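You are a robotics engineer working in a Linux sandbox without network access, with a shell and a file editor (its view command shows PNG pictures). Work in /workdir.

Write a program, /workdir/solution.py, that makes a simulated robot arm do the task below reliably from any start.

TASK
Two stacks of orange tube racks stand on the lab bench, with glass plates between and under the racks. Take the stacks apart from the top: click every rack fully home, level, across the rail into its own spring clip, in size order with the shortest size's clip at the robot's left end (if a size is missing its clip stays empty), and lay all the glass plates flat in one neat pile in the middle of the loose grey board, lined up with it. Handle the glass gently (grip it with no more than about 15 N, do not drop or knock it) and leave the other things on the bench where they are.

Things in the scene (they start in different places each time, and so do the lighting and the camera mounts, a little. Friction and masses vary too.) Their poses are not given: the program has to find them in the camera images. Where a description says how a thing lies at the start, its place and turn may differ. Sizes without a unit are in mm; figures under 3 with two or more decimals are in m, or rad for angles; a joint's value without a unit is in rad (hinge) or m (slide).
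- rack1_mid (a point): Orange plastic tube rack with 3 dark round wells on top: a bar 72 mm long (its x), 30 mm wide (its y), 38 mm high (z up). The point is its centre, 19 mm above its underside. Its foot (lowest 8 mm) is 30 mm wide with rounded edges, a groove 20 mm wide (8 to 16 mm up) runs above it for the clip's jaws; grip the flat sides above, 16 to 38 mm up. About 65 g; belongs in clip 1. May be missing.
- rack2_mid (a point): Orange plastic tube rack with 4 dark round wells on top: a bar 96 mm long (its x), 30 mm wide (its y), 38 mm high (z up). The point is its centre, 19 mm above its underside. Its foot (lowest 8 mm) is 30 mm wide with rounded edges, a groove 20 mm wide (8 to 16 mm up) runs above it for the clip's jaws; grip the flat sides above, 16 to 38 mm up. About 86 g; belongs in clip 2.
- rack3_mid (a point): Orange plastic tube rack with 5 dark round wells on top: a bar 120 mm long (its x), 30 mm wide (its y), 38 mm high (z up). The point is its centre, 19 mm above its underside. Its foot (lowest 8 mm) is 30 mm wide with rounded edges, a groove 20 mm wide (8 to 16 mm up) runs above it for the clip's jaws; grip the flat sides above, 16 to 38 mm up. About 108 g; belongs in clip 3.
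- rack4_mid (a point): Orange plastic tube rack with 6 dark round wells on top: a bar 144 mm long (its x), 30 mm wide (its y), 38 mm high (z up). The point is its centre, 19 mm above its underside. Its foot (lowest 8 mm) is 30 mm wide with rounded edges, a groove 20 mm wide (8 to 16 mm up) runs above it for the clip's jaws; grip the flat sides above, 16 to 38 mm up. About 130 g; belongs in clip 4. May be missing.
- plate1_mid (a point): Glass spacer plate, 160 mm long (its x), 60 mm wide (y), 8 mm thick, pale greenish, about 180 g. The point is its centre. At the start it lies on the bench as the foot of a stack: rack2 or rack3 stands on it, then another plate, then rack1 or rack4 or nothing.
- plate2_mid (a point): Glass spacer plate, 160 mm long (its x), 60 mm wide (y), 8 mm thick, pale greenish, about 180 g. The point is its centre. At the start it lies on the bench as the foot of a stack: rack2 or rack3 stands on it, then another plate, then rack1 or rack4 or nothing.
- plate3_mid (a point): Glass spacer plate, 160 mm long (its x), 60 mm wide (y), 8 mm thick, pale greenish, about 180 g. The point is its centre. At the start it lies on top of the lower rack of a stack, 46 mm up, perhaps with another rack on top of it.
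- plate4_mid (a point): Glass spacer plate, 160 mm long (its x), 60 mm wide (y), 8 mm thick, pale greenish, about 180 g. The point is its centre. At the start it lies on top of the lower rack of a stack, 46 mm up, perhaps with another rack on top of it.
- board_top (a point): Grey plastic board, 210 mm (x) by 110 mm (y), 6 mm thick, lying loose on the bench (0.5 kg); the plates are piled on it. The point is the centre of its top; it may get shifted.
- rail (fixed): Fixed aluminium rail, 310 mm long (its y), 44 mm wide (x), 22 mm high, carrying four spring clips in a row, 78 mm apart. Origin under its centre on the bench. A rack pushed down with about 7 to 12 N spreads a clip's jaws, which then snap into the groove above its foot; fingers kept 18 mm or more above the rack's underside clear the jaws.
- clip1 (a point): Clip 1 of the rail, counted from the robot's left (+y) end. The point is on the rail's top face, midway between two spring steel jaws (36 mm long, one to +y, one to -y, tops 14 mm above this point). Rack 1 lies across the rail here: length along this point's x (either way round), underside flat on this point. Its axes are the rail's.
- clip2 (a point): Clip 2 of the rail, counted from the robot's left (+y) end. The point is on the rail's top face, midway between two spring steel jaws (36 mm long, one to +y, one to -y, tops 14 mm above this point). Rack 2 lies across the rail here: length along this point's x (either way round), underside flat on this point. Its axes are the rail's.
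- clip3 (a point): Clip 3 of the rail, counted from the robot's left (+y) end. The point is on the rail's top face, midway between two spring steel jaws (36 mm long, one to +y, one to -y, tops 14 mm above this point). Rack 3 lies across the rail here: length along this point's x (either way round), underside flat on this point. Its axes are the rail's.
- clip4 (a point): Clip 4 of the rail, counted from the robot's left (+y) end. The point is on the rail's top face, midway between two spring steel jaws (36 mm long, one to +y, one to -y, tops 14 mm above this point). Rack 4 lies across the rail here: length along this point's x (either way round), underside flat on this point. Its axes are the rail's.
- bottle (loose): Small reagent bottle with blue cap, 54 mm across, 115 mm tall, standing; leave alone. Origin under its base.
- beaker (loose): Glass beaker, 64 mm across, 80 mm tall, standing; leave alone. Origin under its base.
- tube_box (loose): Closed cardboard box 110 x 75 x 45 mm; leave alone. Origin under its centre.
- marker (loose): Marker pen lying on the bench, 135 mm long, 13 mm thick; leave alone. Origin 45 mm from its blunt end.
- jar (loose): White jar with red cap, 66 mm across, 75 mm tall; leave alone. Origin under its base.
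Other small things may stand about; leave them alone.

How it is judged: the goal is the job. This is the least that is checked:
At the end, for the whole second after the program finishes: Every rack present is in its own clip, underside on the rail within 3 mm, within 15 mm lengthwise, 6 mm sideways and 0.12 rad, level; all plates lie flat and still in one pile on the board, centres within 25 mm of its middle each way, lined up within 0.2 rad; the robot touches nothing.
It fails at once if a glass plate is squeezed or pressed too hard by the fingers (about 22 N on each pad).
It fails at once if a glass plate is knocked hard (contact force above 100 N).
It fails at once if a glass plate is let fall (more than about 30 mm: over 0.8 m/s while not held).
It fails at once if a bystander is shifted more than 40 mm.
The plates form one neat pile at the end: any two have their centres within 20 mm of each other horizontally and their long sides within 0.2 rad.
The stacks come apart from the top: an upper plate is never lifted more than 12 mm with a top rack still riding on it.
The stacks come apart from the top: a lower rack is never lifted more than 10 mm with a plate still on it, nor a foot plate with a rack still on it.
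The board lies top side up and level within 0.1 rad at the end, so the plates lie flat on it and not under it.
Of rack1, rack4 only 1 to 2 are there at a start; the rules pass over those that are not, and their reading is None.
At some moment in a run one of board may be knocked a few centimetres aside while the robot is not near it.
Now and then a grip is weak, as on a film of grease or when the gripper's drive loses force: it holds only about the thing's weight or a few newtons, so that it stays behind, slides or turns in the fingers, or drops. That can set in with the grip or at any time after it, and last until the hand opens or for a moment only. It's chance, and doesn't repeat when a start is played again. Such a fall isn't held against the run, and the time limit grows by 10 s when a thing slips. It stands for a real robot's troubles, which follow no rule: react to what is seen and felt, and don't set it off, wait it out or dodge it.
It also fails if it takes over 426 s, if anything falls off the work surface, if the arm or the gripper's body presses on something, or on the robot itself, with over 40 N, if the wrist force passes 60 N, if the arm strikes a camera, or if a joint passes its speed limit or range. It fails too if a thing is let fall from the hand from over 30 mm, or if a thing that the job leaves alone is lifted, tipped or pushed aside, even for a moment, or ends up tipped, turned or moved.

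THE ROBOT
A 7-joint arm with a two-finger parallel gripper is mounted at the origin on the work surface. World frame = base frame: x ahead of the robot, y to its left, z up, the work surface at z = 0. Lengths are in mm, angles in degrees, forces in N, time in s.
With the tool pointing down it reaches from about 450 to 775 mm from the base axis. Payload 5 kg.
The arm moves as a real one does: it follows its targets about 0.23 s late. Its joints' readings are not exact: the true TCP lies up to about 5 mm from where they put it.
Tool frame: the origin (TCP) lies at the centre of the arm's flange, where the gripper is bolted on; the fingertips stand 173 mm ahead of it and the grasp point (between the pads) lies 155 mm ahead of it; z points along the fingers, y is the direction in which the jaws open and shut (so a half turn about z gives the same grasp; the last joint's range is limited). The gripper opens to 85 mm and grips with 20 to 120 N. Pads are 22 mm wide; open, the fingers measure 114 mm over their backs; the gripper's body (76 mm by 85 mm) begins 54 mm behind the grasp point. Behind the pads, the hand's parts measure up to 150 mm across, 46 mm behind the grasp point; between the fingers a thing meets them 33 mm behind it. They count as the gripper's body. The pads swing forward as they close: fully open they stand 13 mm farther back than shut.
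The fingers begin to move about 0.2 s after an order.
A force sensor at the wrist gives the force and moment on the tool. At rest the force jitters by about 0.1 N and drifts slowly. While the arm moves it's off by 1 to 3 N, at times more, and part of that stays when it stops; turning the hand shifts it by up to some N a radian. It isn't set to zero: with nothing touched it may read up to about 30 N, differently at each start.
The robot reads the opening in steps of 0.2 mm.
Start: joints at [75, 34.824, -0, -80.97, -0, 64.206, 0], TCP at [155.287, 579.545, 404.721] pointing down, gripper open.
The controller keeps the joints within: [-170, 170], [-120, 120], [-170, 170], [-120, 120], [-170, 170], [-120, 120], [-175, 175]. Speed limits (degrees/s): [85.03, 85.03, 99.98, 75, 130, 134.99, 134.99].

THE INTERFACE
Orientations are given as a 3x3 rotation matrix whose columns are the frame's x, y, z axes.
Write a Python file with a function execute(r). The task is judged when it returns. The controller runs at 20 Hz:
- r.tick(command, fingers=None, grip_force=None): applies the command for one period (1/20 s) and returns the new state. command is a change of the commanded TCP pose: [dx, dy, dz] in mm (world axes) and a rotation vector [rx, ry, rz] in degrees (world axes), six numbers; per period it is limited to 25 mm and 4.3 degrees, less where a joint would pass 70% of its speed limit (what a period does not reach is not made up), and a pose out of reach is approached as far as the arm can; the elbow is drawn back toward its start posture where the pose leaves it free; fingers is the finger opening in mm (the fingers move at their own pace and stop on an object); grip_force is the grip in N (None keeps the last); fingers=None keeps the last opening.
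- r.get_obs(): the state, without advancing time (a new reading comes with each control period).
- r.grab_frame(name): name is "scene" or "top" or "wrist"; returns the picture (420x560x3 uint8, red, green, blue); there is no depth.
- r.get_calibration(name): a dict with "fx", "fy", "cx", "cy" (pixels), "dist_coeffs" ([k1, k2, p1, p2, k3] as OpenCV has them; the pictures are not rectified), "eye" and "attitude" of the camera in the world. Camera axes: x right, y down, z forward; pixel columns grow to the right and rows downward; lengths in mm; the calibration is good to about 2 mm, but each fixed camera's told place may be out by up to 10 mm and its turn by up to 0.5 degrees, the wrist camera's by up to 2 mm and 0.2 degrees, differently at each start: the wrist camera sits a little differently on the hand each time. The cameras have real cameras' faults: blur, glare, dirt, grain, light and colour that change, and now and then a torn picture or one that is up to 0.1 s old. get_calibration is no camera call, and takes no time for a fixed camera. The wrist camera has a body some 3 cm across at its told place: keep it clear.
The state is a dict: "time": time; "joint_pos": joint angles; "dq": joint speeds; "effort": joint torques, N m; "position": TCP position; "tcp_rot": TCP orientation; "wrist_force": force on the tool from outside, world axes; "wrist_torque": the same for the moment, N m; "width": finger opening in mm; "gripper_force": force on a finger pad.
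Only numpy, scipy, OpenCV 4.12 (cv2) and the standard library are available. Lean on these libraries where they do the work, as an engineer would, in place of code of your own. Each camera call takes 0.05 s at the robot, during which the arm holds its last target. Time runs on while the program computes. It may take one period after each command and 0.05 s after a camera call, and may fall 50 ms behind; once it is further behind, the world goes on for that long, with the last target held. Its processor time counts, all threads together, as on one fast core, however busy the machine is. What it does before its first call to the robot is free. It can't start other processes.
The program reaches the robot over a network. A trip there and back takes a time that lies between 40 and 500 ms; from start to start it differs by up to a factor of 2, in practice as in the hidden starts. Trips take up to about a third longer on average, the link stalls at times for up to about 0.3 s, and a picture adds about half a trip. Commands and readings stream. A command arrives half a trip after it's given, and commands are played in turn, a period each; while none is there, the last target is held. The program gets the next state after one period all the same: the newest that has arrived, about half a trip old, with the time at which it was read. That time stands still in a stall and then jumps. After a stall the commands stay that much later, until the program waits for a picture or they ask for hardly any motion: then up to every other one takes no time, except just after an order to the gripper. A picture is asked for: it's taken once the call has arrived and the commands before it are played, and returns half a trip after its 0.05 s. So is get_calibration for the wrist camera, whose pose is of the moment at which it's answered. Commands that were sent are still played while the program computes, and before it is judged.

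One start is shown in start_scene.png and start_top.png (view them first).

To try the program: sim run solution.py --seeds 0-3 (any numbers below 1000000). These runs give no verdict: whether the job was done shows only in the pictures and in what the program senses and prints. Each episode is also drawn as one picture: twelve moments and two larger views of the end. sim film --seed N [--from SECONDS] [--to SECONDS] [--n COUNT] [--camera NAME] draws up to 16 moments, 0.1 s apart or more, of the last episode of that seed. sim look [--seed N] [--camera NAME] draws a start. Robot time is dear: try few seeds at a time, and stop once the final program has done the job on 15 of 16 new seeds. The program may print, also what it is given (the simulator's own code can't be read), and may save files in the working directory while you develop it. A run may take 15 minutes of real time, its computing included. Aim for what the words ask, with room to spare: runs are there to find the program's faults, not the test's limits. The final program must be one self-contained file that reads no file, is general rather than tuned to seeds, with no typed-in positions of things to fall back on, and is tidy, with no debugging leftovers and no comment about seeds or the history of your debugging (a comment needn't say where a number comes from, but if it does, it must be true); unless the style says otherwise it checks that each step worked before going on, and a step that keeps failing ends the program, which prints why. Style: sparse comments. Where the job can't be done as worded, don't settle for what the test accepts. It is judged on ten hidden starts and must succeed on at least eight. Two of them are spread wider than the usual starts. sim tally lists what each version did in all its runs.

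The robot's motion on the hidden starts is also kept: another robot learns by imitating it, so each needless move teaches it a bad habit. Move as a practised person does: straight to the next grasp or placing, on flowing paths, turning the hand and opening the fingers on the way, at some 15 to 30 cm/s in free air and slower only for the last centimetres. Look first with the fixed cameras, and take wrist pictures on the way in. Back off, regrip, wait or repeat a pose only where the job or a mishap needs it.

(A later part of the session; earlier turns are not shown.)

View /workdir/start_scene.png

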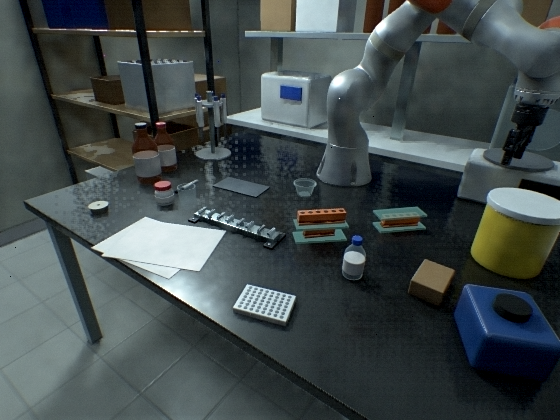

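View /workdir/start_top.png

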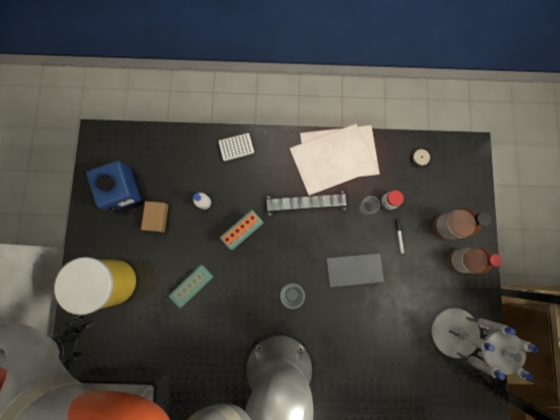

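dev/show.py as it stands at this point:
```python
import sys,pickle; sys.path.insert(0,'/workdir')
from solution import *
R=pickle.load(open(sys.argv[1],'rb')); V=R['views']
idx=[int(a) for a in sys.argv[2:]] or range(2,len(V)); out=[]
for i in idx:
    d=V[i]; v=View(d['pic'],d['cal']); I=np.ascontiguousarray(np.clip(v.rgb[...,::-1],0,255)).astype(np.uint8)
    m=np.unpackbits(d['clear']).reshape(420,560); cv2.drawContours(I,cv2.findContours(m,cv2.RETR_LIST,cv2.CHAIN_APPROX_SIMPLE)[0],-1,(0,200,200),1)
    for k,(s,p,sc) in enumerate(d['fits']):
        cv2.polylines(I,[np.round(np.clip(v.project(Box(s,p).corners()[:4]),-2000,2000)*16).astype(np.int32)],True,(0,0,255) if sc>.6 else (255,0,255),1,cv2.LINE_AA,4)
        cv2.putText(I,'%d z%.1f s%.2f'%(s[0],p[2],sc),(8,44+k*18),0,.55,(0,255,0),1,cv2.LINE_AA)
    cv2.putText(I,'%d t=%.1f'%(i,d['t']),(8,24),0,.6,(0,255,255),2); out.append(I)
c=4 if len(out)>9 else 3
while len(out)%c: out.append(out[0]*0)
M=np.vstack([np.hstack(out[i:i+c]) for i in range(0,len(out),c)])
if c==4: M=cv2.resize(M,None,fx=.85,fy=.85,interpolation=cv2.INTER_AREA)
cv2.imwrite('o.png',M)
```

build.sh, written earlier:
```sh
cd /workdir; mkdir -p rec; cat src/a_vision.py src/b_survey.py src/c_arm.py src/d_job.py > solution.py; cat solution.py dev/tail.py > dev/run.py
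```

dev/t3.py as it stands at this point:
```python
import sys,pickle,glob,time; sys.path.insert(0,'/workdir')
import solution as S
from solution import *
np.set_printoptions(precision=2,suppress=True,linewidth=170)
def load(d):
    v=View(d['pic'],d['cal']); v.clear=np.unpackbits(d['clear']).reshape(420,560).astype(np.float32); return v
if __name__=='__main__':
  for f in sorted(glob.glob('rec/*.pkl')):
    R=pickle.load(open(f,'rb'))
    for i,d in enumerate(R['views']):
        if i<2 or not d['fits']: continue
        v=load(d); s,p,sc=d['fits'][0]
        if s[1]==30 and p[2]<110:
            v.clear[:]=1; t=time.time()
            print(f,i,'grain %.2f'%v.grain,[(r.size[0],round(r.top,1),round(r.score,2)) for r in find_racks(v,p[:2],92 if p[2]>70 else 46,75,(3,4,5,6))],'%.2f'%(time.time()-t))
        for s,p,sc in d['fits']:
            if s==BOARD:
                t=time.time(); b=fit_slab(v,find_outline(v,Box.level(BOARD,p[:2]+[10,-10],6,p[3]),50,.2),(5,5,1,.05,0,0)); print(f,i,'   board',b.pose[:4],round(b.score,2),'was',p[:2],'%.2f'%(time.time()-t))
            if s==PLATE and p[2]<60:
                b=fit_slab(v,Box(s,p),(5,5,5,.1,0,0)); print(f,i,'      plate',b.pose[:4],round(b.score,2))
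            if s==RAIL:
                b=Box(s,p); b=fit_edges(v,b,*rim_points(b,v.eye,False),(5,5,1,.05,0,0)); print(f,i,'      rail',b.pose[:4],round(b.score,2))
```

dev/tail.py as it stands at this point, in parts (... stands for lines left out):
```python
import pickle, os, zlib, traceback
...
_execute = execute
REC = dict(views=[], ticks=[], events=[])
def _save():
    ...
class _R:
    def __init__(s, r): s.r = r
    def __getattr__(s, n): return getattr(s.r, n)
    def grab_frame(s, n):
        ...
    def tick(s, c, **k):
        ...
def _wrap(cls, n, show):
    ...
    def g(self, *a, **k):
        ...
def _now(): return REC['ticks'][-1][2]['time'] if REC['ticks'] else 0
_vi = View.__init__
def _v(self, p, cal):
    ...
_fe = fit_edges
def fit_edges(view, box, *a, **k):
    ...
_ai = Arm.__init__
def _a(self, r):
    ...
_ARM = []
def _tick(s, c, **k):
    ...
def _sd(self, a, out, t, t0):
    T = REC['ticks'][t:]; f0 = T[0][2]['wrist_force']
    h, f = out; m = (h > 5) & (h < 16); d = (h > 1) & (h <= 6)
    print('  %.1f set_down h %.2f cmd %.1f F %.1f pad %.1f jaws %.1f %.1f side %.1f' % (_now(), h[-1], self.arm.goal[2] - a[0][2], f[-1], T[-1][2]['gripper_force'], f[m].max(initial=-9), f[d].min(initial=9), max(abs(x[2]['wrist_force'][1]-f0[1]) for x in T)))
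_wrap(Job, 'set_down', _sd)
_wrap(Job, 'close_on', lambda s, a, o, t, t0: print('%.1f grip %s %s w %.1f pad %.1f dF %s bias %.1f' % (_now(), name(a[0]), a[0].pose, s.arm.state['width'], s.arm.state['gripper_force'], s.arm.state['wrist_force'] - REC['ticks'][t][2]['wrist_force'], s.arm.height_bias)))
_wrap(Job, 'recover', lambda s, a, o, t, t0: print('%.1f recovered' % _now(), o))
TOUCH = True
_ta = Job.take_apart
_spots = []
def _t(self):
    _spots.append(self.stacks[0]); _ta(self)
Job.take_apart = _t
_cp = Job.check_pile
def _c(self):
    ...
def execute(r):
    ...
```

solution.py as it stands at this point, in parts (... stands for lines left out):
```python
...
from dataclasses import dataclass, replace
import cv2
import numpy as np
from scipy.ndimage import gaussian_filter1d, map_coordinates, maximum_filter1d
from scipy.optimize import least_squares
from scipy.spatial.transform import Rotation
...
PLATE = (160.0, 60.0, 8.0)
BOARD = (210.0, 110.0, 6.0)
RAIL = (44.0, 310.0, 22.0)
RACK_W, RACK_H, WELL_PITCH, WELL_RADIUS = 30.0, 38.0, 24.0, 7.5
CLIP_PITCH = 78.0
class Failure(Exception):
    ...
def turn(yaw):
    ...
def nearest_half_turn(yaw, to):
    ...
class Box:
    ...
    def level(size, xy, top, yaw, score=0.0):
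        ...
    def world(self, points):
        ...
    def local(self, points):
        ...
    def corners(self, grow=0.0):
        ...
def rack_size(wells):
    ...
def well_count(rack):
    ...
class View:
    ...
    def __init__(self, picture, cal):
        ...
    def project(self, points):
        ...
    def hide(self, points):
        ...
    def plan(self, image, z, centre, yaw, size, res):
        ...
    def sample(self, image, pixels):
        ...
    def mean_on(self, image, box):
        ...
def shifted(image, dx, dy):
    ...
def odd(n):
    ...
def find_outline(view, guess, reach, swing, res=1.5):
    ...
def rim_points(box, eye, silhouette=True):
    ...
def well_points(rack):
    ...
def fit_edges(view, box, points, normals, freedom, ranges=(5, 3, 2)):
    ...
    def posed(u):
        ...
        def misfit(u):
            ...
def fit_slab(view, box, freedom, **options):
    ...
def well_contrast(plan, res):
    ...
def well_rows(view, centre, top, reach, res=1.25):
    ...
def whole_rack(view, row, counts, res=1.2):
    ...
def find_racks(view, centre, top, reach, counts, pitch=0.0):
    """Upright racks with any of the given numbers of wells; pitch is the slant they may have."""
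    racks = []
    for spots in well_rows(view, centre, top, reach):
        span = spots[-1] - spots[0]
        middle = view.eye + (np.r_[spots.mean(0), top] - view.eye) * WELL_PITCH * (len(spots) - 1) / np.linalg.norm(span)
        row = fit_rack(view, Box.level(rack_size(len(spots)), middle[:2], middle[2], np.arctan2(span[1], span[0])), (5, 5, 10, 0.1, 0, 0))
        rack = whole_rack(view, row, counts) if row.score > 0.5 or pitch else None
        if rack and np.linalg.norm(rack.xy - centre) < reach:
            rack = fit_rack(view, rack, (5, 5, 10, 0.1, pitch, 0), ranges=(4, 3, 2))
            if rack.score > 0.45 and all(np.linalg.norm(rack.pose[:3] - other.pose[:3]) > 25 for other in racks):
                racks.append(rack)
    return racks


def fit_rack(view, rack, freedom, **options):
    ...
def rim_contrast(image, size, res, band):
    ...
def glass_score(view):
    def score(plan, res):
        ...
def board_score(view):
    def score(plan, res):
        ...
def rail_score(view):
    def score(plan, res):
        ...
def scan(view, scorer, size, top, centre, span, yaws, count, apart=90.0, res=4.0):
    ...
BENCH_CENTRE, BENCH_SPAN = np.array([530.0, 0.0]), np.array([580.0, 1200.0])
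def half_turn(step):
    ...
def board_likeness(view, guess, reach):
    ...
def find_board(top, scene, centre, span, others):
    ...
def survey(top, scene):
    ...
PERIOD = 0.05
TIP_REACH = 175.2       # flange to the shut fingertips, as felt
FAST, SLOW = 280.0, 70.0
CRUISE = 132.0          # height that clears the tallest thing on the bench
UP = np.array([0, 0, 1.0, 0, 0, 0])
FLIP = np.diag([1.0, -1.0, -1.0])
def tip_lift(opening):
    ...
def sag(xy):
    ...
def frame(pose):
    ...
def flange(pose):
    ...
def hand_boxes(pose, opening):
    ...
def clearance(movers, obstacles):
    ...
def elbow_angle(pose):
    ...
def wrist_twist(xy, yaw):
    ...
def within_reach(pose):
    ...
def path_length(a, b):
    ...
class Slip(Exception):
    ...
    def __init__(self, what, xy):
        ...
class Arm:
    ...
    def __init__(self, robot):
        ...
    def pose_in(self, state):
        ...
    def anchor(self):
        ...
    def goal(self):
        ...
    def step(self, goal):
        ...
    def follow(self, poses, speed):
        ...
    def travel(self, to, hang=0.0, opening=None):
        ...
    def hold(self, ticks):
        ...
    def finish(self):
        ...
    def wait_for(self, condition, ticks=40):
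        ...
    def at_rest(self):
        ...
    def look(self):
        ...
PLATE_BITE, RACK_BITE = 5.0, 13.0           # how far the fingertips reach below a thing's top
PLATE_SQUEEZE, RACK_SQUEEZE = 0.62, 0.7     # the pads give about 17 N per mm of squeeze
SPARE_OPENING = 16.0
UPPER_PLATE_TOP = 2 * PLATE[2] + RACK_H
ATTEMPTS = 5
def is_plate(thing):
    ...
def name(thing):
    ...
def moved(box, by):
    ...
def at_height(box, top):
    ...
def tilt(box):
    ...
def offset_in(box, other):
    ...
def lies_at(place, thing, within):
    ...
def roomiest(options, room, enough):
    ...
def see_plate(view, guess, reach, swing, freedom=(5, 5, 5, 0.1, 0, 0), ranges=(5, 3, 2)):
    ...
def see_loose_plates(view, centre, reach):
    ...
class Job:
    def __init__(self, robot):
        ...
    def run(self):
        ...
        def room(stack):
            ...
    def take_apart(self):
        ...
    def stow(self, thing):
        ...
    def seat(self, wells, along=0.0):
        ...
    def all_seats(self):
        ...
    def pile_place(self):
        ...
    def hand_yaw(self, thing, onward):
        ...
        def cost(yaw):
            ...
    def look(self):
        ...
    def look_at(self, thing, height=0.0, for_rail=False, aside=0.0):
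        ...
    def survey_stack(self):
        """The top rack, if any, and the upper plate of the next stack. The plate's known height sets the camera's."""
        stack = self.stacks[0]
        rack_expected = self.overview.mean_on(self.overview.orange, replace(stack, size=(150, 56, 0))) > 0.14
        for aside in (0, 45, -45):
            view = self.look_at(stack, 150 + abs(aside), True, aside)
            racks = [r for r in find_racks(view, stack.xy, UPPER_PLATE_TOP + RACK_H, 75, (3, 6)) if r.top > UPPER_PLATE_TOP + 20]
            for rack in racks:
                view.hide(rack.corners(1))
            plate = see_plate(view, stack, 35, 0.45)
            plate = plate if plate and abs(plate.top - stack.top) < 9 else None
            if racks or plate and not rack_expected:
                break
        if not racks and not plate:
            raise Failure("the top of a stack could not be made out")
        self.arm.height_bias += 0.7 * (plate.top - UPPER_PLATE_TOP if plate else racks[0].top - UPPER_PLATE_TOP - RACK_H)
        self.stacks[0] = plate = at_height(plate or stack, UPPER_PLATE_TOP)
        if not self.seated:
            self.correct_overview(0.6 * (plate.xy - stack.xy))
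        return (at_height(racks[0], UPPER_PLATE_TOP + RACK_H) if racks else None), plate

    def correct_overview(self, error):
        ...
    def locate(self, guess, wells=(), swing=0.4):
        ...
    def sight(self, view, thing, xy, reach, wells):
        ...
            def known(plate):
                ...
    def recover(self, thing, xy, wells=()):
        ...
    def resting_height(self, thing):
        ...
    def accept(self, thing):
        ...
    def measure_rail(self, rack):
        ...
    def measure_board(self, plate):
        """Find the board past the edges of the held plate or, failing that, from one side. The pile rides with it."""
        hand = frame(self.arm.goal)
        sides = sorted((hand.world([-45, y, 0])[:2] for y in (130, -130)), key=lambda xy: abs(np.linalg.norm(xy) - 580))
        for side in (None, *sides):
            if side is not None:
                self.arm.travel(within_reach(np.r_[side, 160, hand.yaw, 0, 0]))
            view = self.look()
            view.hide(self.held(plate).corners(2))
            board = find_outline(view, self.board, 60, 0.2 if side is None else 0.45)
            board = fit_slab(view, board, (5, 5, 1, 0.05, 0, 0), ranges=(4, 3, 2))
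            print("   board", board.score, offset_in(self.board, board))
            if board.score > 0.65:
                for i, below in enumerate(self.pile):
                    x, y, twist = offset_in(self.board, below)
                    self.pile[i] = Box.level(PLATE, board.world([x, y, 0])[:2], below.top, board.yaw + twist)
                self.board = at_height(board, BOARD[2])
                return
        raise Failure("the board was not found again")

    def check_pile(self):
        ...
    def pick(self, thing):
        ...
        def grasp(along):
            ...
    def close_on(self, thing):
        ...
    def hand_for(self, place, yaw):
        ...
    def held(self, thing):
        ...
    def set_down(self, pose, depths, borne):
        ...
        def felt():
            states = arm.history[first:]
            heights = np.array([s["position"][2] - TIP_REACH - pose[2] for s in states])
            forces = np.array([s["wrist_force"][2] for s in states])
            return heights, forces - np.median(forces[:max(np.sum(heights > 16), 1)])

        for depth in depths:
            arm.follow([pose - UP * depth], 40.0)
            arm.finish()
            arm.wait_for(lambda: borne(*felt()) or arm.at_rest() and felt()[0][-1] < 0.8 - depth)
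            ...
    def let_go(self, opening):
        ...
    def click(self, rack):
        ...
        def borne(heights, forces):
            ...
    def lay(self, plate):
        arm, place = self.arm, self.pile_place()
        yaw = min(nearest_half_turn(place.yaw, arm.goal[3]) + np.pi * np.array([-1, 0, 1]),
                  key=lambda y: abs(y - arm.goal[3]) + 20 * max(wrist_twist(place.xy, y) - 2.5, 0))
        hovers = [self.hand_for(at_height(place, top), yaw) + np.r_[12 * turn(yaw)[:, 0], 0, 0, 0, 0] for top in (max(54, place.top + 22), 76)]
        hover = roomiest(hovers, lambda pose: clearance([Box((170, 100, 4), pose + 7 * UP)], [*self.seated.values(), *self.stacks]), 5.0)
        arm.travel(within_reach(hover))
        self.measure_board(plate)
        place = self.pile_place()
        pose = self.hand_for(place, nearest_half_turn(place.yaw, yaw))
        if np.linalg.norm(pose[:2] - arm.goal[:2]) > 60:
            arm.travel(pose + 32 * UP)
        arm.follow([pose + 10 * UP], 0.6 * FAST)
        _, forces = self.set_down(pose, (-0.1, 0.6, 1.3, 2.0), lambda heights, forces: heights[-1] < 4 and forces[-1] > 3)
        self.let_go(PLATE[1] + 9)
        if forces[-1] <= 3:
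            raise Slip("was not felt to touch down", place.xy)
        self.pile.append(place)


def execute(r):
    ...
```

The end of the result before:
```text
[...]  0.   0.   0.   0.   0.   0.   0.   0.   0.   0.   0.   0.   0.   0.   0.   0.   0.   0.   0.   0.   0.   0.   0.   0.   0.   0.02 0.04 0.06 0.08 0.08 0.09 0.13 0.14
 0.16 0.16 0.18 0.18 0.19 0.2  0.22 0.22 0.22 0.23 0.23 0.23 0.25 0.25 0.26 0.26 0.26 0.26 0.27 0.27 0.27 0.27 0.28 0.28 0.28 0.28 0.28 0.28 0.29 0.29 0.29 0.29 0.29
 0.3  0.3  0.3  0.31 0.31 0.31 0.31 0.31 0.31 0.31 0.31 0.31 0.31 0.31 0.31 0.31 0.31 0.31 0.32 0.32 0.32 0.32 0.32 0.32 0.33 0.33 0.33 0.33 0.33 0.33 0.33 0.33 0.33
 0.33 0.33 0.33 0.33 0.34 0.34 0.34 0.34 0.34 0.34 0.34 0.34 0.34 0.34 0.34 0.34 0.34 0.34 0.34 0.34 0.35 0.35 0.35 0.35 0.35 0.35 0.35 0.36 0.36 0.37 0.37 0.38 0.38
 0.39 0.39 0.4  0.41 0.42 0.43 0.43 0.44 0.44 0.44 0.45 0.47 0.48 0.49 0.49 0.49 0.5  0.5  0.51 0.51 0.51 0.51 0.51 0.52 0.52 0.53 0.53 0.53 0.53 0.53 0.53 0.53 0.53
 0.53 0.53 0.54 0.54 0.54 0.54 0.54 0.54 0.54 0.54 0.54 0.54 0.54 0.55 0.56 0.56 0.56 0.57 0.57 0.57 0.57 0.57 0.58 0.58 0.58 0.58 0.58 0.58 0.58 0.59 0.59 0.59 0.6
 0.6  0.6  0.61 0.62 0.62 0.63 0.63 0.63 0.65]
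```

```bash
cd /workdir; python dev/show.py rec/faef153b.pkl 12 16 9; python -c "
import cv2
I=cv2.imread('o.png'); import numpy as np
cv2.imwrite('o.png',cv2.resize(np.hstack([I[20:280,150+560*k:420+560*k] for k in range(3)]),None,fx=2.2,fy=2.2,interpolation=cv2.INTER_CUBIC))"
```

View /workdir/o.png

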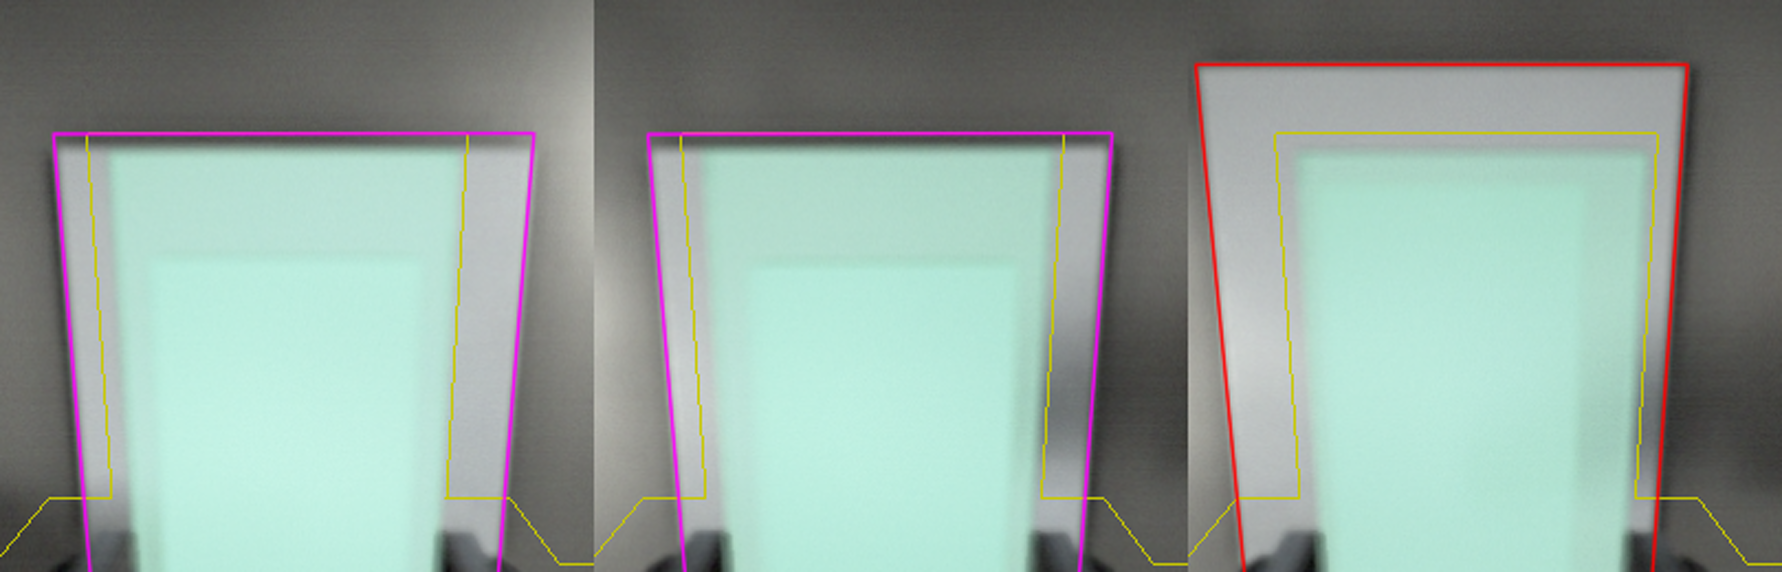

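```bash
cd /workdir; python - <<'E'
exec(open('dev/ed.py').read())
sub(D,"ranges=(4, 3, 2))\n            print","ranges=(9, 4, 2))\n            print")
sub(D,"np.r_[12 * turn(yaw)","np.r_[8 * turn(yaw)")
sub(D,"(150, 56, 0))) > 0.14","(150, 56, 0))) > 0.05")
sub('dev/t3.py',"(5,5,1,.05,0,0)); print(f,i,'   board'","(5,5,1,.05,0,0),ranges=(9,4,2)); print(f,i,'   board'")
sub(T,"TOUCH = True","TOUCH = False")
E
sh dev/build.sh; python dev/t3.py | grep board | awk '{print $1,$2,$(NF-5),$(NF-4),$(NF-3)}' | tr '\n' ';' ; echo; sim run dev/run.py --seeds 8,9,33,62
```

```text
rec/03825791.pkl 5 1.48] 1.0 was;rec/03825791.pkl 9 1.48] 1.0 was;rec/03825791.pkl 11 1.48] 0.71 was;rec/03825791.pkl 12 1.48] 1.0 was;rec/03825791.pkl 16 1.48] 0.68 was;rec/03825791.pkl 17 1.48] 1.0 was;rec/03825791.pkl 18 1.48] 1.0 was;rec/23b01c57.pkl 5 was [ 532.82;rec/23b01c57.pkl 8 0.97 was [;rec/23b01c57.pkl 10 0.97 was [;rec/23b01c57.pkl 13 0.97 was [;rec/23b01c57.pkl 14 1.0 was [;rec/a47b58aa.pkl 5 1.32] 0.89 was;rec/a47b58aa.pkl 6 1.32] 1.0 was;rec/a47b58aa.pkl 9 1.32] 1.0 was;rec/a47b58aa.pkl 10 1.0 was [;rec/cbbe6701.pkl 5 1.0 was [;rec/cbbe6701.pkl 8 1.0 was [;rec/cbbe6701.pkl 10 1.0 was [;rec/cbbe6701.pkl 13 1.0 was [;rec/f9d6c5a6.pkl 5 1.44] 1.0 was;rec/f9d6c5a6.pkl 8 1.44] 1.0 was;rec/f9d6c5a6.pkl 10 1.44] 1.0 was;rec/f9d6c5a6.pkl 13 1.43] 1.0 was;rec/faef153b.pkl 5 1.0 was [;rec/faef153b.pkl 6 1.0 was [;rec/faef153b.pkl 9 1.0 was [;rec/faef153b.pkl 12 1.0 was [;rec/faef153b.pkl 13 0.89 was [;rec/faef153b.pkl 16 1.0 was [;rec/faef153b.pkl 17 1.0 was [;rec/faef153b.pkl 18 1.0 was [;
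seed 8: ran (99.59 s, 1.75 s of it while the program computed)
  peaks (forces smoothed over 0.04 s; joint_speed as a share of its limit): {'wrist_N': 15.72, 'joint_speed': 0.54}
  printed:
    rec/f9d6c5a6.pkl
    8.7 grip rack 4 [443.29 -88.96  92.     1.22   0.     0.  ] w 29.8 pad 8.2 dF [-1.11 -0.3   9.82] bias 1.5
      14.1 set_down h 0.59 cmd 0.3 F 5.1 pad 15.5 jaws 5.7 -2.3 side 4.6
    19.4 grip a plate [440.76 -89.7   54.     1.17   0.     0.  ] w 59.7 pad 10.7 dF [-1.24  1.14  8.29] bias 2.2
       board 0.9545454545454546 [ 2.91  1.18 -0.  ]
      24.9 set_down h 0.47 cmd 0.1 F 5.3 pad 11.3 jaws -0.4 -0.8 side 0.5
    31.1 grip rack 2 [438.41 -95.57  46.     1.2   -0.    -0.  ] w 29.6 pad 14.2 dF [-2.67 -0.51 12.69] bias 2.2
      34.8 set_down h 0.73 cmd 0.3 F 6.4 pad 15.6 jaws 7.7 -2.9 side 7.0
    40.2 grip a plate [438.38 -90.92   8.     1.2    0.     0.  ] w 59.7 pad 10.2 dF [-1.4   0.33 12.07] bias 2.2
       board 1.0 [16.75 -6.87 -0.  ]
      45.8 set_down h 0.64 cmd 0.1 F 7.4 pad 11.3 jaws -0.5 -0.7 side 0.8
    53.1 grip rack 1 [ 336.61 -391.34   92.      1.18   -0.     -0.  ] w 29.6 pad 15.0 dF [-0.33  0.9   6.44] bias 3.3
      57.9 set_down h 0.54 cmd 0.3 F 5.9 pad 15.7 jaws 7.7 -3.6 side 6.6
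    64.2 grip a plate [ 337.6  -387.97   54.      1.15    0.      0.  ] w 59.7 pad 10.8 dF [-0.85  1.09  8.74] bias 3.6
       board 0.9772727272727273 [ 0.22 -0.25  0.  ]
      70.8 set_down h 0.49 cmd 0.1 F 4.9 pad 11.3 jaws -0.2 -0.3 side 0.7
    78.0 grip rack 3 [ 337.8  -385.38   46.      1.13   -0.     -0.  ] w 29.8 pad 12.3 dF [-1.3   1.68 11.3 ] bias 3.6
      82.5 set_down h 0.63 cmd 0.3 F 6.4 pad 15.7 jaws 6.1 -2.9 side 6.4
    88.7 grip a plate [ 337.71 -386.79    8.      1.16    0.      0.  ] w 59.7 pad 8.4 dF [-1.55  0.95 10.28] bias 3.7
       board 0.9772727272727273 [ 0.06 -0.04 -0.  ]
      95.5 set_down h 0.54 cmd 0.1 F 6.6 pad 11.4 jaws 0.1 -0.6 side 0.6
    final Box(size=(160.0, 60.0, 8.0), pose=array([576.2 , 366.07,  37.49,   1.43,   0.  ,   0.  ]), score=np.float64(1.0)) Box(size=(210.0, 110.0, 6.0), pose=array([576.06, 365.33,   6.34,   1.43,   0.  ,   0.  ]), score=np.float64(1.0)) [ 0.75 -0.04 -0.  ]
    grabs 16 views 16
seed 9: ran (95.3 s, 1.62 s of it while the program computed)
  peaks (forces smoothed over 0.04 s; joint_speed as a share of its limit): {'wrist_N': 39.33, 'joint_speed': 0.43}
  printed:
    rec/a47b58aa.pkl
    7.0 grip rack 1 [328.   322.23  92.     0.73   0.     0.  ] w 29.8 pad 8.1 dF [-0.8  -1.63  9.38] bias 0.6
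      14.4 set_down h 0.32 cmd -0.5 F 6.4 pad 15.6 jaws 6.4 -2.3 side 2.1
    19.8 grip a plate [330.19 330.05  54.     0.62   0.     0.  ] w 59.7 pad 8.5 dF [-1.68 -1.33  9.37] bias 0.8
       board 0.9545454545454546 [-3.09  0.76  0.01]
      25.2 set_down h 0.36 cmd 0.1 F 3.5 pad 11.2 jaws -0.3 -0.8 side 0.7
    31.1 grip rack 2 [330.97 329.22  46.     0.64   0.     0.  ] w 29.6 pad 15.0 dF [-2.36 -1.96  9.67] bias 0.8
      35.2 set_down h 0.55 cmd 0.3 F 5.5 pad 15.5 jaws 6.6 -2.7 side 3.3
    41.2 grip a plate [328.68 328.63   8.     0.67   0.     0.  ] w 59.7 pad 10.7 dF [-0.69 -1.44  9.66] bias 0.7
       board 1.0 [-21.47  12.    -0.  ]
      46.8 set_down h 0.40 cmd 0.1 F 3.5 pad 11.2 jaws -0.2 -0.9 side 0.8
    52.5 grip rack 4 [ 323.   -345.56   92.     -0.12   -0.     -0.  ] w 29.6 pad 14.1 dF [-1.87  0.88  8.09] bias 0.9
      57.3 set_down h 0.23 cmd -1.3 F 8.0 pad 15.8 jaws 7.2 -2.4 side 5.2
    63.4 grip a plate [ 326.67 -342.84   54.     -0.09    0.      0.  ] w 59.7 pad 10.8 dF [-2.07  1.64  8.74] bias 1.1
       board 0.9772727272727273 [0.35 0.34 0.  ]
      69.4 set_down h -0.05 cmd -1.3 F 8.6 pad 11.7 jaws 0.3 -0.7 side 0.7
    75.2 grip rack 3 [ 331.84 -341.95   46.     -0.09    0.      0.  ] w 29.6 pad 14.7 dF [-1.67  1.64 11.33] bias 1.1
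      79.5 set_down h 0.41 cmd -0.5 F 5.1 pad 15.4 jaws 7.0 -2.4 side 3.9
    85.2 grip a plate [ 327.93 -344.52    8.     -0.13    0.      0.  ] w 59.7 pad 8.5 dF [-1.14  0.6  11.93] bias 1.2
       board 1.0 [ 0.29 -0.06  0.  ]
      91.3 set_down h 0.09 cmd -1.3 F 4.4 pad 11.3 jaws -0.0 -0.8 side 0.6
    final Box(size=(160.0, 60.0, 8.0), pose=array([ 426.18, -115.29,   42.45,    1.32,    0.  ,    0.  ]), score=np.float64(1.0)) Box(size=(210.0, 110.0, 6.0), pose=array([ 424.62, -115.79,    8.3 ,    1.32,    0.  ,    0.  ]), score=np.float64(1.0)) [ 0.87 -1.38  0.  ]
    grabs 17 views 16
seed 33: ran (85.6 s, 1.8 s of it while the program computed)
  peaks (forces smoothed over 0.04 s; joint_speed as a share of its limit): {'wrist_N': 23.27, 'joint_speed': 0.48}
  printed:
    rec/71dda8d9.pkl
    8.4 grip a plate [488.95   6.66  54.     1.26   0.     0.  ] w 59.7 pad 9.9 dF [-1.75 -0.68 11.14] bias 0.5
       board 0.9354838709677419 [  5.81 -42.87   0.04]
      13.9 set_down h 0.19 cmd -0.6 F 6.1 pad 11.5 jaws -0.1 -0.6 side 0.6
    19.6 grip rack 3 [489.24  10.64  46.     1.37   0.     0.  ] w 29.8 pad 12.5 dF [-2.03 -0.33 13.92] bias 0.5
      25.0 set_down h 0.64 cmd 0.3 F 5.6 pad 15.5 jaws 6.1 -3.5 side 1.0
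    30.5 grip a plate [488.25  11.27   8.     1.22   0.     0.  ] w 59.8 pad 5.2 dF [-0.16 -1.03  6.97] bias 0.8
       board 0.96875 [-0.64 -0.99  0.01]
      35.7 set_down h 0.35 cmd 0.1 F 5.2 pad 11.4 jaws -0.5 -0.6 side 0.6
    42.3 grip rack 1 [ 369.63 -270.02   92.      1.26    0.      0.  ] w 29.6 pad 14.1 dF [-0.73  0.07 10.79] bias 1.7
      46.7 set_down h 0.54 cmd 0.3 F 5.6 pad 15.6 jaws 5.5 -3.4 side 4.0
    53.0 grip a plate [ 367.45 -269.39   54.      1.36    0.      0.  ] w 59.7 pad 10.9 dF [-1.58  2.46 14.26] bias 1.7
       board 0.9318181818181818 [ 0.1   0.34 -0.  ]
      58.8 set_down h 0.44 cmd 0.1 F 4.5 pad 11.2 jaws -0.5 -0.8 side 0.6
    65.4 grip rack 2 [ 371.23 -268.47   46.      1.17    0.      0.  ] w 29.8 pad 8.4 dF [-1.16  0.61 12.08] bias 1.7
      69.5 set_down h 0.64 cmd 0.3 F 5.1 pad 15.5 jaws 5.7 -3.5 side 2.3
    75.7 grip a plate [ 368.68 -273.71    8.      1.39    0.      0.  ] w 59.7 pad 10.6 dF [-1.81  0.73 11.96] bias 1.5
       board 0.9761904761904762 [-0.06 -0.02  0.  ]
      81.7 set_down h 0.42 cmd 0.1 F 8.9 pad 11.5 jaws 0.4 -0.3 side 1.1
    final Box(size=(160.0, 60.0, 8.0), pose=array([411.33, 344.78,  37.78,   1.35,   0.  ,   0.  ]), score=np.float64(0.9772727272727273)) Box(size=(210.0, 110.0, 6.0), pose=array([410.42, 343.73,   6.44,   1.35,   0.  ,   0.  ]), score=np.float64(0.9659090909090909)) [ 1.23 -0.66  0.  ]
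    grabs 15 views 15
seed 62: ran (91.4 s, 1.75 s of it while the program computed)
  peaks (forces smoothed over 0.04 s; joint_speed as a share of its limit): {'wrist_N': 12.88, 'joint_speed': 0.53}
  printed:
    rec/3312952a.pkl
    8.5 grip rack 1 [593.55 -95.18  92.     2.14  -0.    -0.  ] w 29.6 pad 14.6 dF [-0.33  0.05  5.28] bias 1.7
      14.2 set_down h 0.61 cmd 0.3 F 6.2 pad 15.7 jaws 5.9 -3.7 side 2.1
    19.3 grip a plate [587.09 -85.33  54.    -1.33  -0.    -0.  ] w 59.7 pad 9.9 dF [-1.98  0.21  8.19] bias 1.6
       board 0.9772727272727273 [-4.92  1.37  0.02]
      24.2 set_down h 0.15 cmd 0.1 F 3.1 pad 11.5 jaws -0.4 -0.8 side 0.5
    29.5 grip rack 2 [590.14 -90.19  46.    -0.98   0.     0.  ] w 29.8 pad 8.3 dF [-1.68  0.04 11.21] bias 1.6
      33.4 set_down h 0.41 cmd 0.3 F 5.0 pad 15.5 jaws 6.2 -3.5 side 4.3
    38.7 grip a plate [590.04 -88.58   8.    -1.32  -0.    -0.  ] w 59.7 pad 9.8 dF [-2.17 -0.03  9.06] bias 1.5
       board 1.0 [-14.94   1.03  -0.  ]
      43.4 set_down h 0.28 cmd 0.1 F 3.7 pad 11.4 jaws -0.1 -0.5 side 0.6
    49.8 grip rack 4 [494.08 222.28  92.    -1.35   0.     0.  ] w 29.6 pad 13.9 dF [-0.46 -0.43  8.83] bias 1.1
      54.1 set_down h 0.51 cmd 0.3 F 5.8 pad 15.6 jaws 8.1 -3.5 side 5.4
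    59.9 grip a plate [493.67 228.56  54.    -0.99  -0.    -0.  ] w 59.7 pad 10.8 dF [-1.99 -1.11  8.8 ] bias 1.2
       board 1.0 [0.14 0.17 0.  ]
      65.5 set_down h 0.36 cmd 0.1 F 5.2 pad 11.5 jaws -0.1 -0.9 side 0.5
    71.9 grip rack 3 [493.15 225.4   46.    -1.37  -0.    -0.  ] w 29.6 pad 14.7 dF [-1.75 -0.76  7.9 ] bias 1.2
      76.1 set_down h 0.45 cmd 0.3 F 5.2 pad 15.5 jaws 6.4 -3.4 side 5.4
    81.7 grip a plate [494.29 227.22   8.    -1.02  -0.    -0.  ] w 59.7 pad 10.6 dF [-1.53 -1.24  9.13] bias 1.4
       board 1.0 [-0.2  -0.08 -0.  ]
      87.5 set_down h 0.40 cmd 0.1 F 6.6 pad 11.5 jaws 0.1 -0.2 side 0.8
    final Box(size=(160.0, 60.0, 8.0), pose=array([ 482.49, -323.57,   38.59,    1.29,    0.  ,    0.  ]), score=np.float64(1.0)) Box(size=(210.0, 110.0, 6.0), pose=array([ 482.72, -322.82,    8.15,    1.29,    0.  ,    0.  ]), score=np.float64(1.0)) [-0.78  0.02 -0.  ]
    grabs 16 views 16
seed 8 drawn, picture: /workdir/pics/film_20_8.png
seed 9 drawn, picture: /workdir/pics/film_20_9.png
seed 33 drawn, picture: /workdir/pics/film_20_33.png
seed 62 drawn, picture: /workdir/pics/film_20_62.png
4 run
```

```bash
cd /workdir; python - <<'E'
exec(open('dev/ed.py').read())
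sub(D,"felt()[0][-1] < 0.8 - depth)","felt()[0][-1] + depth < 0.15 + max(felt()[1][-1], 0) / 25)")
E
cat > dev/mishap.py <<'E'

_count = [0]; _done = set()
def _put(self, thing, xy, yaw, under):
    a = self.arm; yaw = nearest_half_turn(yaw, np.arctan2(xy[1], xy[0]))
    pose = self.hand_for(Box.level(thing.size, xy, under + thing.size[2], yaw), yaw)
    a.travel(pose + 40 * UP, 25); a.follow([pose], 80); a.finish(); a.hold(8); a.holding = False; a.opening = thing.size[1] + 14; a.hold(14); a.follow([a.goal + 90 * UP], 200)
    print('>>> MISHAP', _count[0], name(thing), xy, yaw); raise Slip('was misplaced on purpose', xy + [25, -30])
def _mis(f):
    def g(self, thing):
        k = _count[0]
        if k not in _done and k in PLAN:
            _done.add(k); PLAN[k](self, thing)
        return f(self, thing)
    return g
_st = Job.stow
def _s(self, thing):
    _st(self, thing); _count[0] += 1
Job.stow = _s; Job.lay = _mis(Job.lay); Job.click = _mis(Job.click)
def _behind(self, thing):
    a = self.arm; a.finish(); a.opening = thing.size[1] + 3; a.hold(6); print('>>> stays behind')
PLAN = {0: _behind,
        1: lambda s, t: _put(s, t, s.board.world([20, 50, 0])[:2], s.board.yaw + 0.7, 9),
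        2: lambda s, t: _put(s, t, s.seat(well_count(t), 5).xy, s.rail.yaw, 38),
        3: lambda s, t: _put(s, t, s.pile[-1].xy + [8, 15], s.pile[-1].yaw + 0.3, 17),
        4: lambda s, t: _put(s, t, _spots[0].xy, 0.5, 8),
        5: _behind,
        6: lambda s, t: _put(s, t, s.pile[-1].xy, 0.5, s.pile[-1].top + 4),
        7: lambda s, t: _put(s, t, s.pile[-1].world([0, 42, 0])[:2], s.pile[-1].yaw + 0.1, s.pile[-1].top + 2)}
E
sh dev/build.sh; cat dev/run.py dev/mishap.py > dev/run_m.py; sim run dev/run_m.py --seeds 7
```

```text
seed 7: ran (81.64 s, 3.31 s of it while the program computed)
  peaks (forces smoothed over 0.04 s; joint_speed as a share of its limit): {'wrist_N': 31.56, 'joint_speed': 0.49}
  printed:
    rec/d9c2e2e7.pkl
    9.5 grip rack 1 [467.83 -93.33  92.    -0.37  -0.    -0.  ] w 29.6 pad 14.7 dF [-1.63  0.03  7.79] bias 1.4
    >>> stays behind
    Rack 1 slipped out of the fingers; looking for it.
    12.1 recovered Box(size=(72.0, 30.0, 38.0), pose=array([466.57, -93.88,  92.  ,   2.78,   0.  ,   0.  ]), score=0.0)
    15.3 grip rack 1 [466.57 -93.88  92.    -0.37  -0.    -0.  ] w 29.6 pad 14.8 dF [-1.52  0.28  8.17] bias 1.4
      21.1 set_down h 0.29 cmd -0.5 F 5.1 pad 15.5 jaws 6.5 -2.8 side 1.6
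    26.3 grip a plate [466.32 -88.58  54.    -0.31  -0.    -0.  ] w 59.7 pad 10.4 dF [-2.13  1.04 10.88] bias 1.6
    >>> MISHAP 1 a plate [272.04 307.97] 2.139896632895322
    A plate was misplaced on purpose; looking for it.
    35.1 recovered Box(size=(160.0, 60.0, 8.0), pose=array([272.66, 307.53,  14.  ,   2.14,   0.  ,   0.  ]), score=0.0)
    38.5 grip a plate [272.66 307.53  14.     2.14   0.     0.  ] w 59.7 pad 10.5 dF [-1.76 -1.91 13.08] bias 1.6
       board 1.0 [12.16 54.66  0.01]
      43.1 set_down h 0.29 cmd 0.1 F 13.8 pad 11.9 jaws 0.0 -0.5 side 1.3
    52.4 grip rack 2 [468.78 -88.28  46.    -0.35  -0.    -0.  ] w 29.6 pad 15.0 dF [-2.45 -0.25  9.12] bias 1.6
    >>> MISHAP 2 rack 2 [631.64  36.2 ] -0.05144778765588032
    Rack 2 was misplaced on purpose; looking for it.
    56.9 recovered Box(size=(96.0, 30.0, 38.0), pose=array([629.08,  19.12,  58.84,  -0.04,   0.09,   0.  ]), score=np.float64(0.85))
    Rack 2 was not gripped firmly; looking for it.
    62.5 recovered Box(size=(96.0, 30.0, 38.0), pose=array([629.95,  19.46,  60.  ,   3.09,   0.  ,   0.  ]), score=0.0)
    Rack 2 was not gripped firmly; looking for it.
    67.9 recovered Box(size=(96.0, 30.0, 38.0), pose=array([629.63,  19.55,  62.98,   3.09,  -0.05,   0.  ]), score=np.float64(0.625))
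    Rack 2 was not gripped firmly; looking for it.
    73.4 recovered Box(size=(96.0, 30.0, 38.0), pose=array([629.82,  19.54,  62.44,   3.09,  -0.05,   0.  ]), score=np.float64(0.5833333333333334))
    Rack 2 was not gripped firmly; looking for it.
    78.8 recovered Box(size=(96.0, 30.0, 38.0), pose=array([629.85,  19.52,  62.28,   3.09,  -0.05,   0.  ]), score=np.float64(0.5833333333333334))
    Stopped: rack 2 could not be put in its place in 5 attempts.
    grabs 18 views 15
seed 7 drawn, picture: /workdir/pics/film_21_7.png
1 run
```

```bash
cd /workdir; python dev/show.py rec/d9c2e2e7.pkl 6 7 8 10 11 12; python - <<'E'
import pickle,numpy as np
np.set_printoptions(precision=1,suppress=True,linewidth=170)
T=pickle.load(open('rec/d9c2e2e7.pkl','rb'))['ticks']
for t in [t for t in T if 54<t[2]['time']<56.3 or 59.5<t[2]['time']<62][::3]: print('%.2f'%t[2]['time'],t[0][:3],t[3][:3],t[1],round(t[2]['width'],1),round(t[2]['gripper_force'],1),t[2]['wrist_force'])
E
```

View /workdir/o.png

View /workdir/pics/film_21_7.png

```text
54.02 [631.6  36.2  80.8] [506.6 -60.3 148.5] 29.3 29.6 14.8 [ 0.8 -6.1  1.1]
54.29 [631.6  36.2  69.4] [558.5 -21.2 154.9] 29.3 29.6 14.8 [ 1.3 -5.8 -0.1]
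54.44 [631.6  36.2  63.4] [587.    0.7 146.3] 29.3 29.6 14.8 [ 2.1 -4.6  0.8]
54.59 [631.6  36.2  62.8] [610.4  18.9 126.6] 29.3 29.6 14.8 [ 2.2 -5.7 -0.1]
54.70 [631.6  36.2  62.8] [621.6  28.  111.4] 29.3 29.6 14.8 [ 2.6 -5.1 -0.9]
54.82 [631.6  36.2  62.8] [627.8  33.   97.9] 29.3 29.6 14.8 [ 2.6 -6.2 -1.2]
55.06 [631.6  36.2  62.8] [631.2  35.8  76.6] 44.0 29.6 14.8 [ 0.8 -6.  -0.4]
55.21 [631.6  36.2  62.8] [631.5  36.1  67.9] 44.0 29.6 14.8 [ 1.3 -6.1 -0.7]
55.36 [631.6  36.2  62.8] [631.5  36.2  64.3] 44.0 29.6 14.8 [ 1.7 -6.  -0.4]
55.38 [631.6  36.2  62.8] [631.5  36.2  64.1] 44.0 29.6 14.8 [ 1.4 -6.2 -0.4]
55.52 [631.6  36.2  62.8] [631.6  36.2  63.1] 44.0 29.6 14.8 [ 1.4 -5.9 -0.3]
55.81 [631.6  36.2  67.1] [631.6  36.2  62.8] 44.0 33.2 0.0 [ 1.5 -5.8  0.6]
55.94 [631.6  36.2  88.1] [631.6  36.2  62.8] 44.0 44.0 0.1 [ 1.4 -6.5  0.6]
56.10 [631.6  36.2 117.8] [631.6  36.2  62.8] 44.0 44.0 0.1 [ 1.4 -6.2  0.4]
56.24 [632.4  32.1 144.6] [631.6  36.2  62.8] 80 44.0 0.1 [ 1.5 -6.2  0.5]
56.29 [635.2  15.9 157.6] [631.6  36.2  62.8] 80 44.0 0.1 [ 1.5 -6.2  0.3]
59.64 [627.9  19.2  45.7] [630.6  18.6  75.5] 30.0 46.0 0.0 [ 1.5 -5.9  0.6]
59.79 [627.9  19.2  45.7] [629.4  18.9  61.6] 29.3 46.0 0.0 [ 1.6 -6.   0. ]
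59.94 [627.9  19.2  45.7] [628.5  19.1  52.2] 29.3 46.0 0.0 [ 1.2 -5.9  0.2]
60.09 [627.9  19.2  45.7] [628.1  19.2  47.7] 29.3 46.0 0.5 [ 1.6 -5.5  1.4]
60.24 [627.9  19.2  45.7] [628.2  19.8  46.5] 29.3 35.3 8.0 [ 2.6  7.8 10.7]
60.38 [627.9  19.2  45.7] [628.3  20.2  46.5] 29.3 33.6 19.2 [ 0.3  4.6 17.1]
60.52 [627.9  19.2  45.7] [628.3  20.2  46.4] 29.3 33.6 19.3 [ 0.2  4.5 18.6]
60.52 [627.9  19.2  45.7] [628.3  20.2  46.4] 29.3 33.6 19.3 [ 0.2  4.5 18.6]
60.78 [627.9  19.2  45.7] [628.3  20.2  46.4] 29.3 33.6 19.4 [-0.3  4.6 19.2]
60.93 [627.9  19.2  45.7] [628.3  20.2  46.4] 29.3 33.6 19.4 [-0.4  4.4 19.4]
61.12 [627.9  19.2  45.7] [628.3  20.2  46.4] 40.0 33.6 19.4 [-0.4  4.6 19.4]
61.27 [627.9  19.2  45.7] [628.3  20.2  46.4] 40.0 33.6 19.4 [-0.4  4.6 19.2]
61.45 [627.9  19.2  48.9] [628.3  20.2  46.4] 40.0 33.6 19.4 [-0.4  4.4 19.3]
61.59 [626.8  19.2  66.7] [628.3  20.2  46.4] 80 33.6 19.4 [-0.4  4.5 19.3]
61.73 [621.1  19.5 100.8] [628.3  20.2  46.4] 80 33.6 19.4 [-0.4  4.5 19.2]
61.90 [613.5  19.8 138.3] [628.1  20.   46. ] 80 40.0 4.4 [2.2 1.3 5.1]
```

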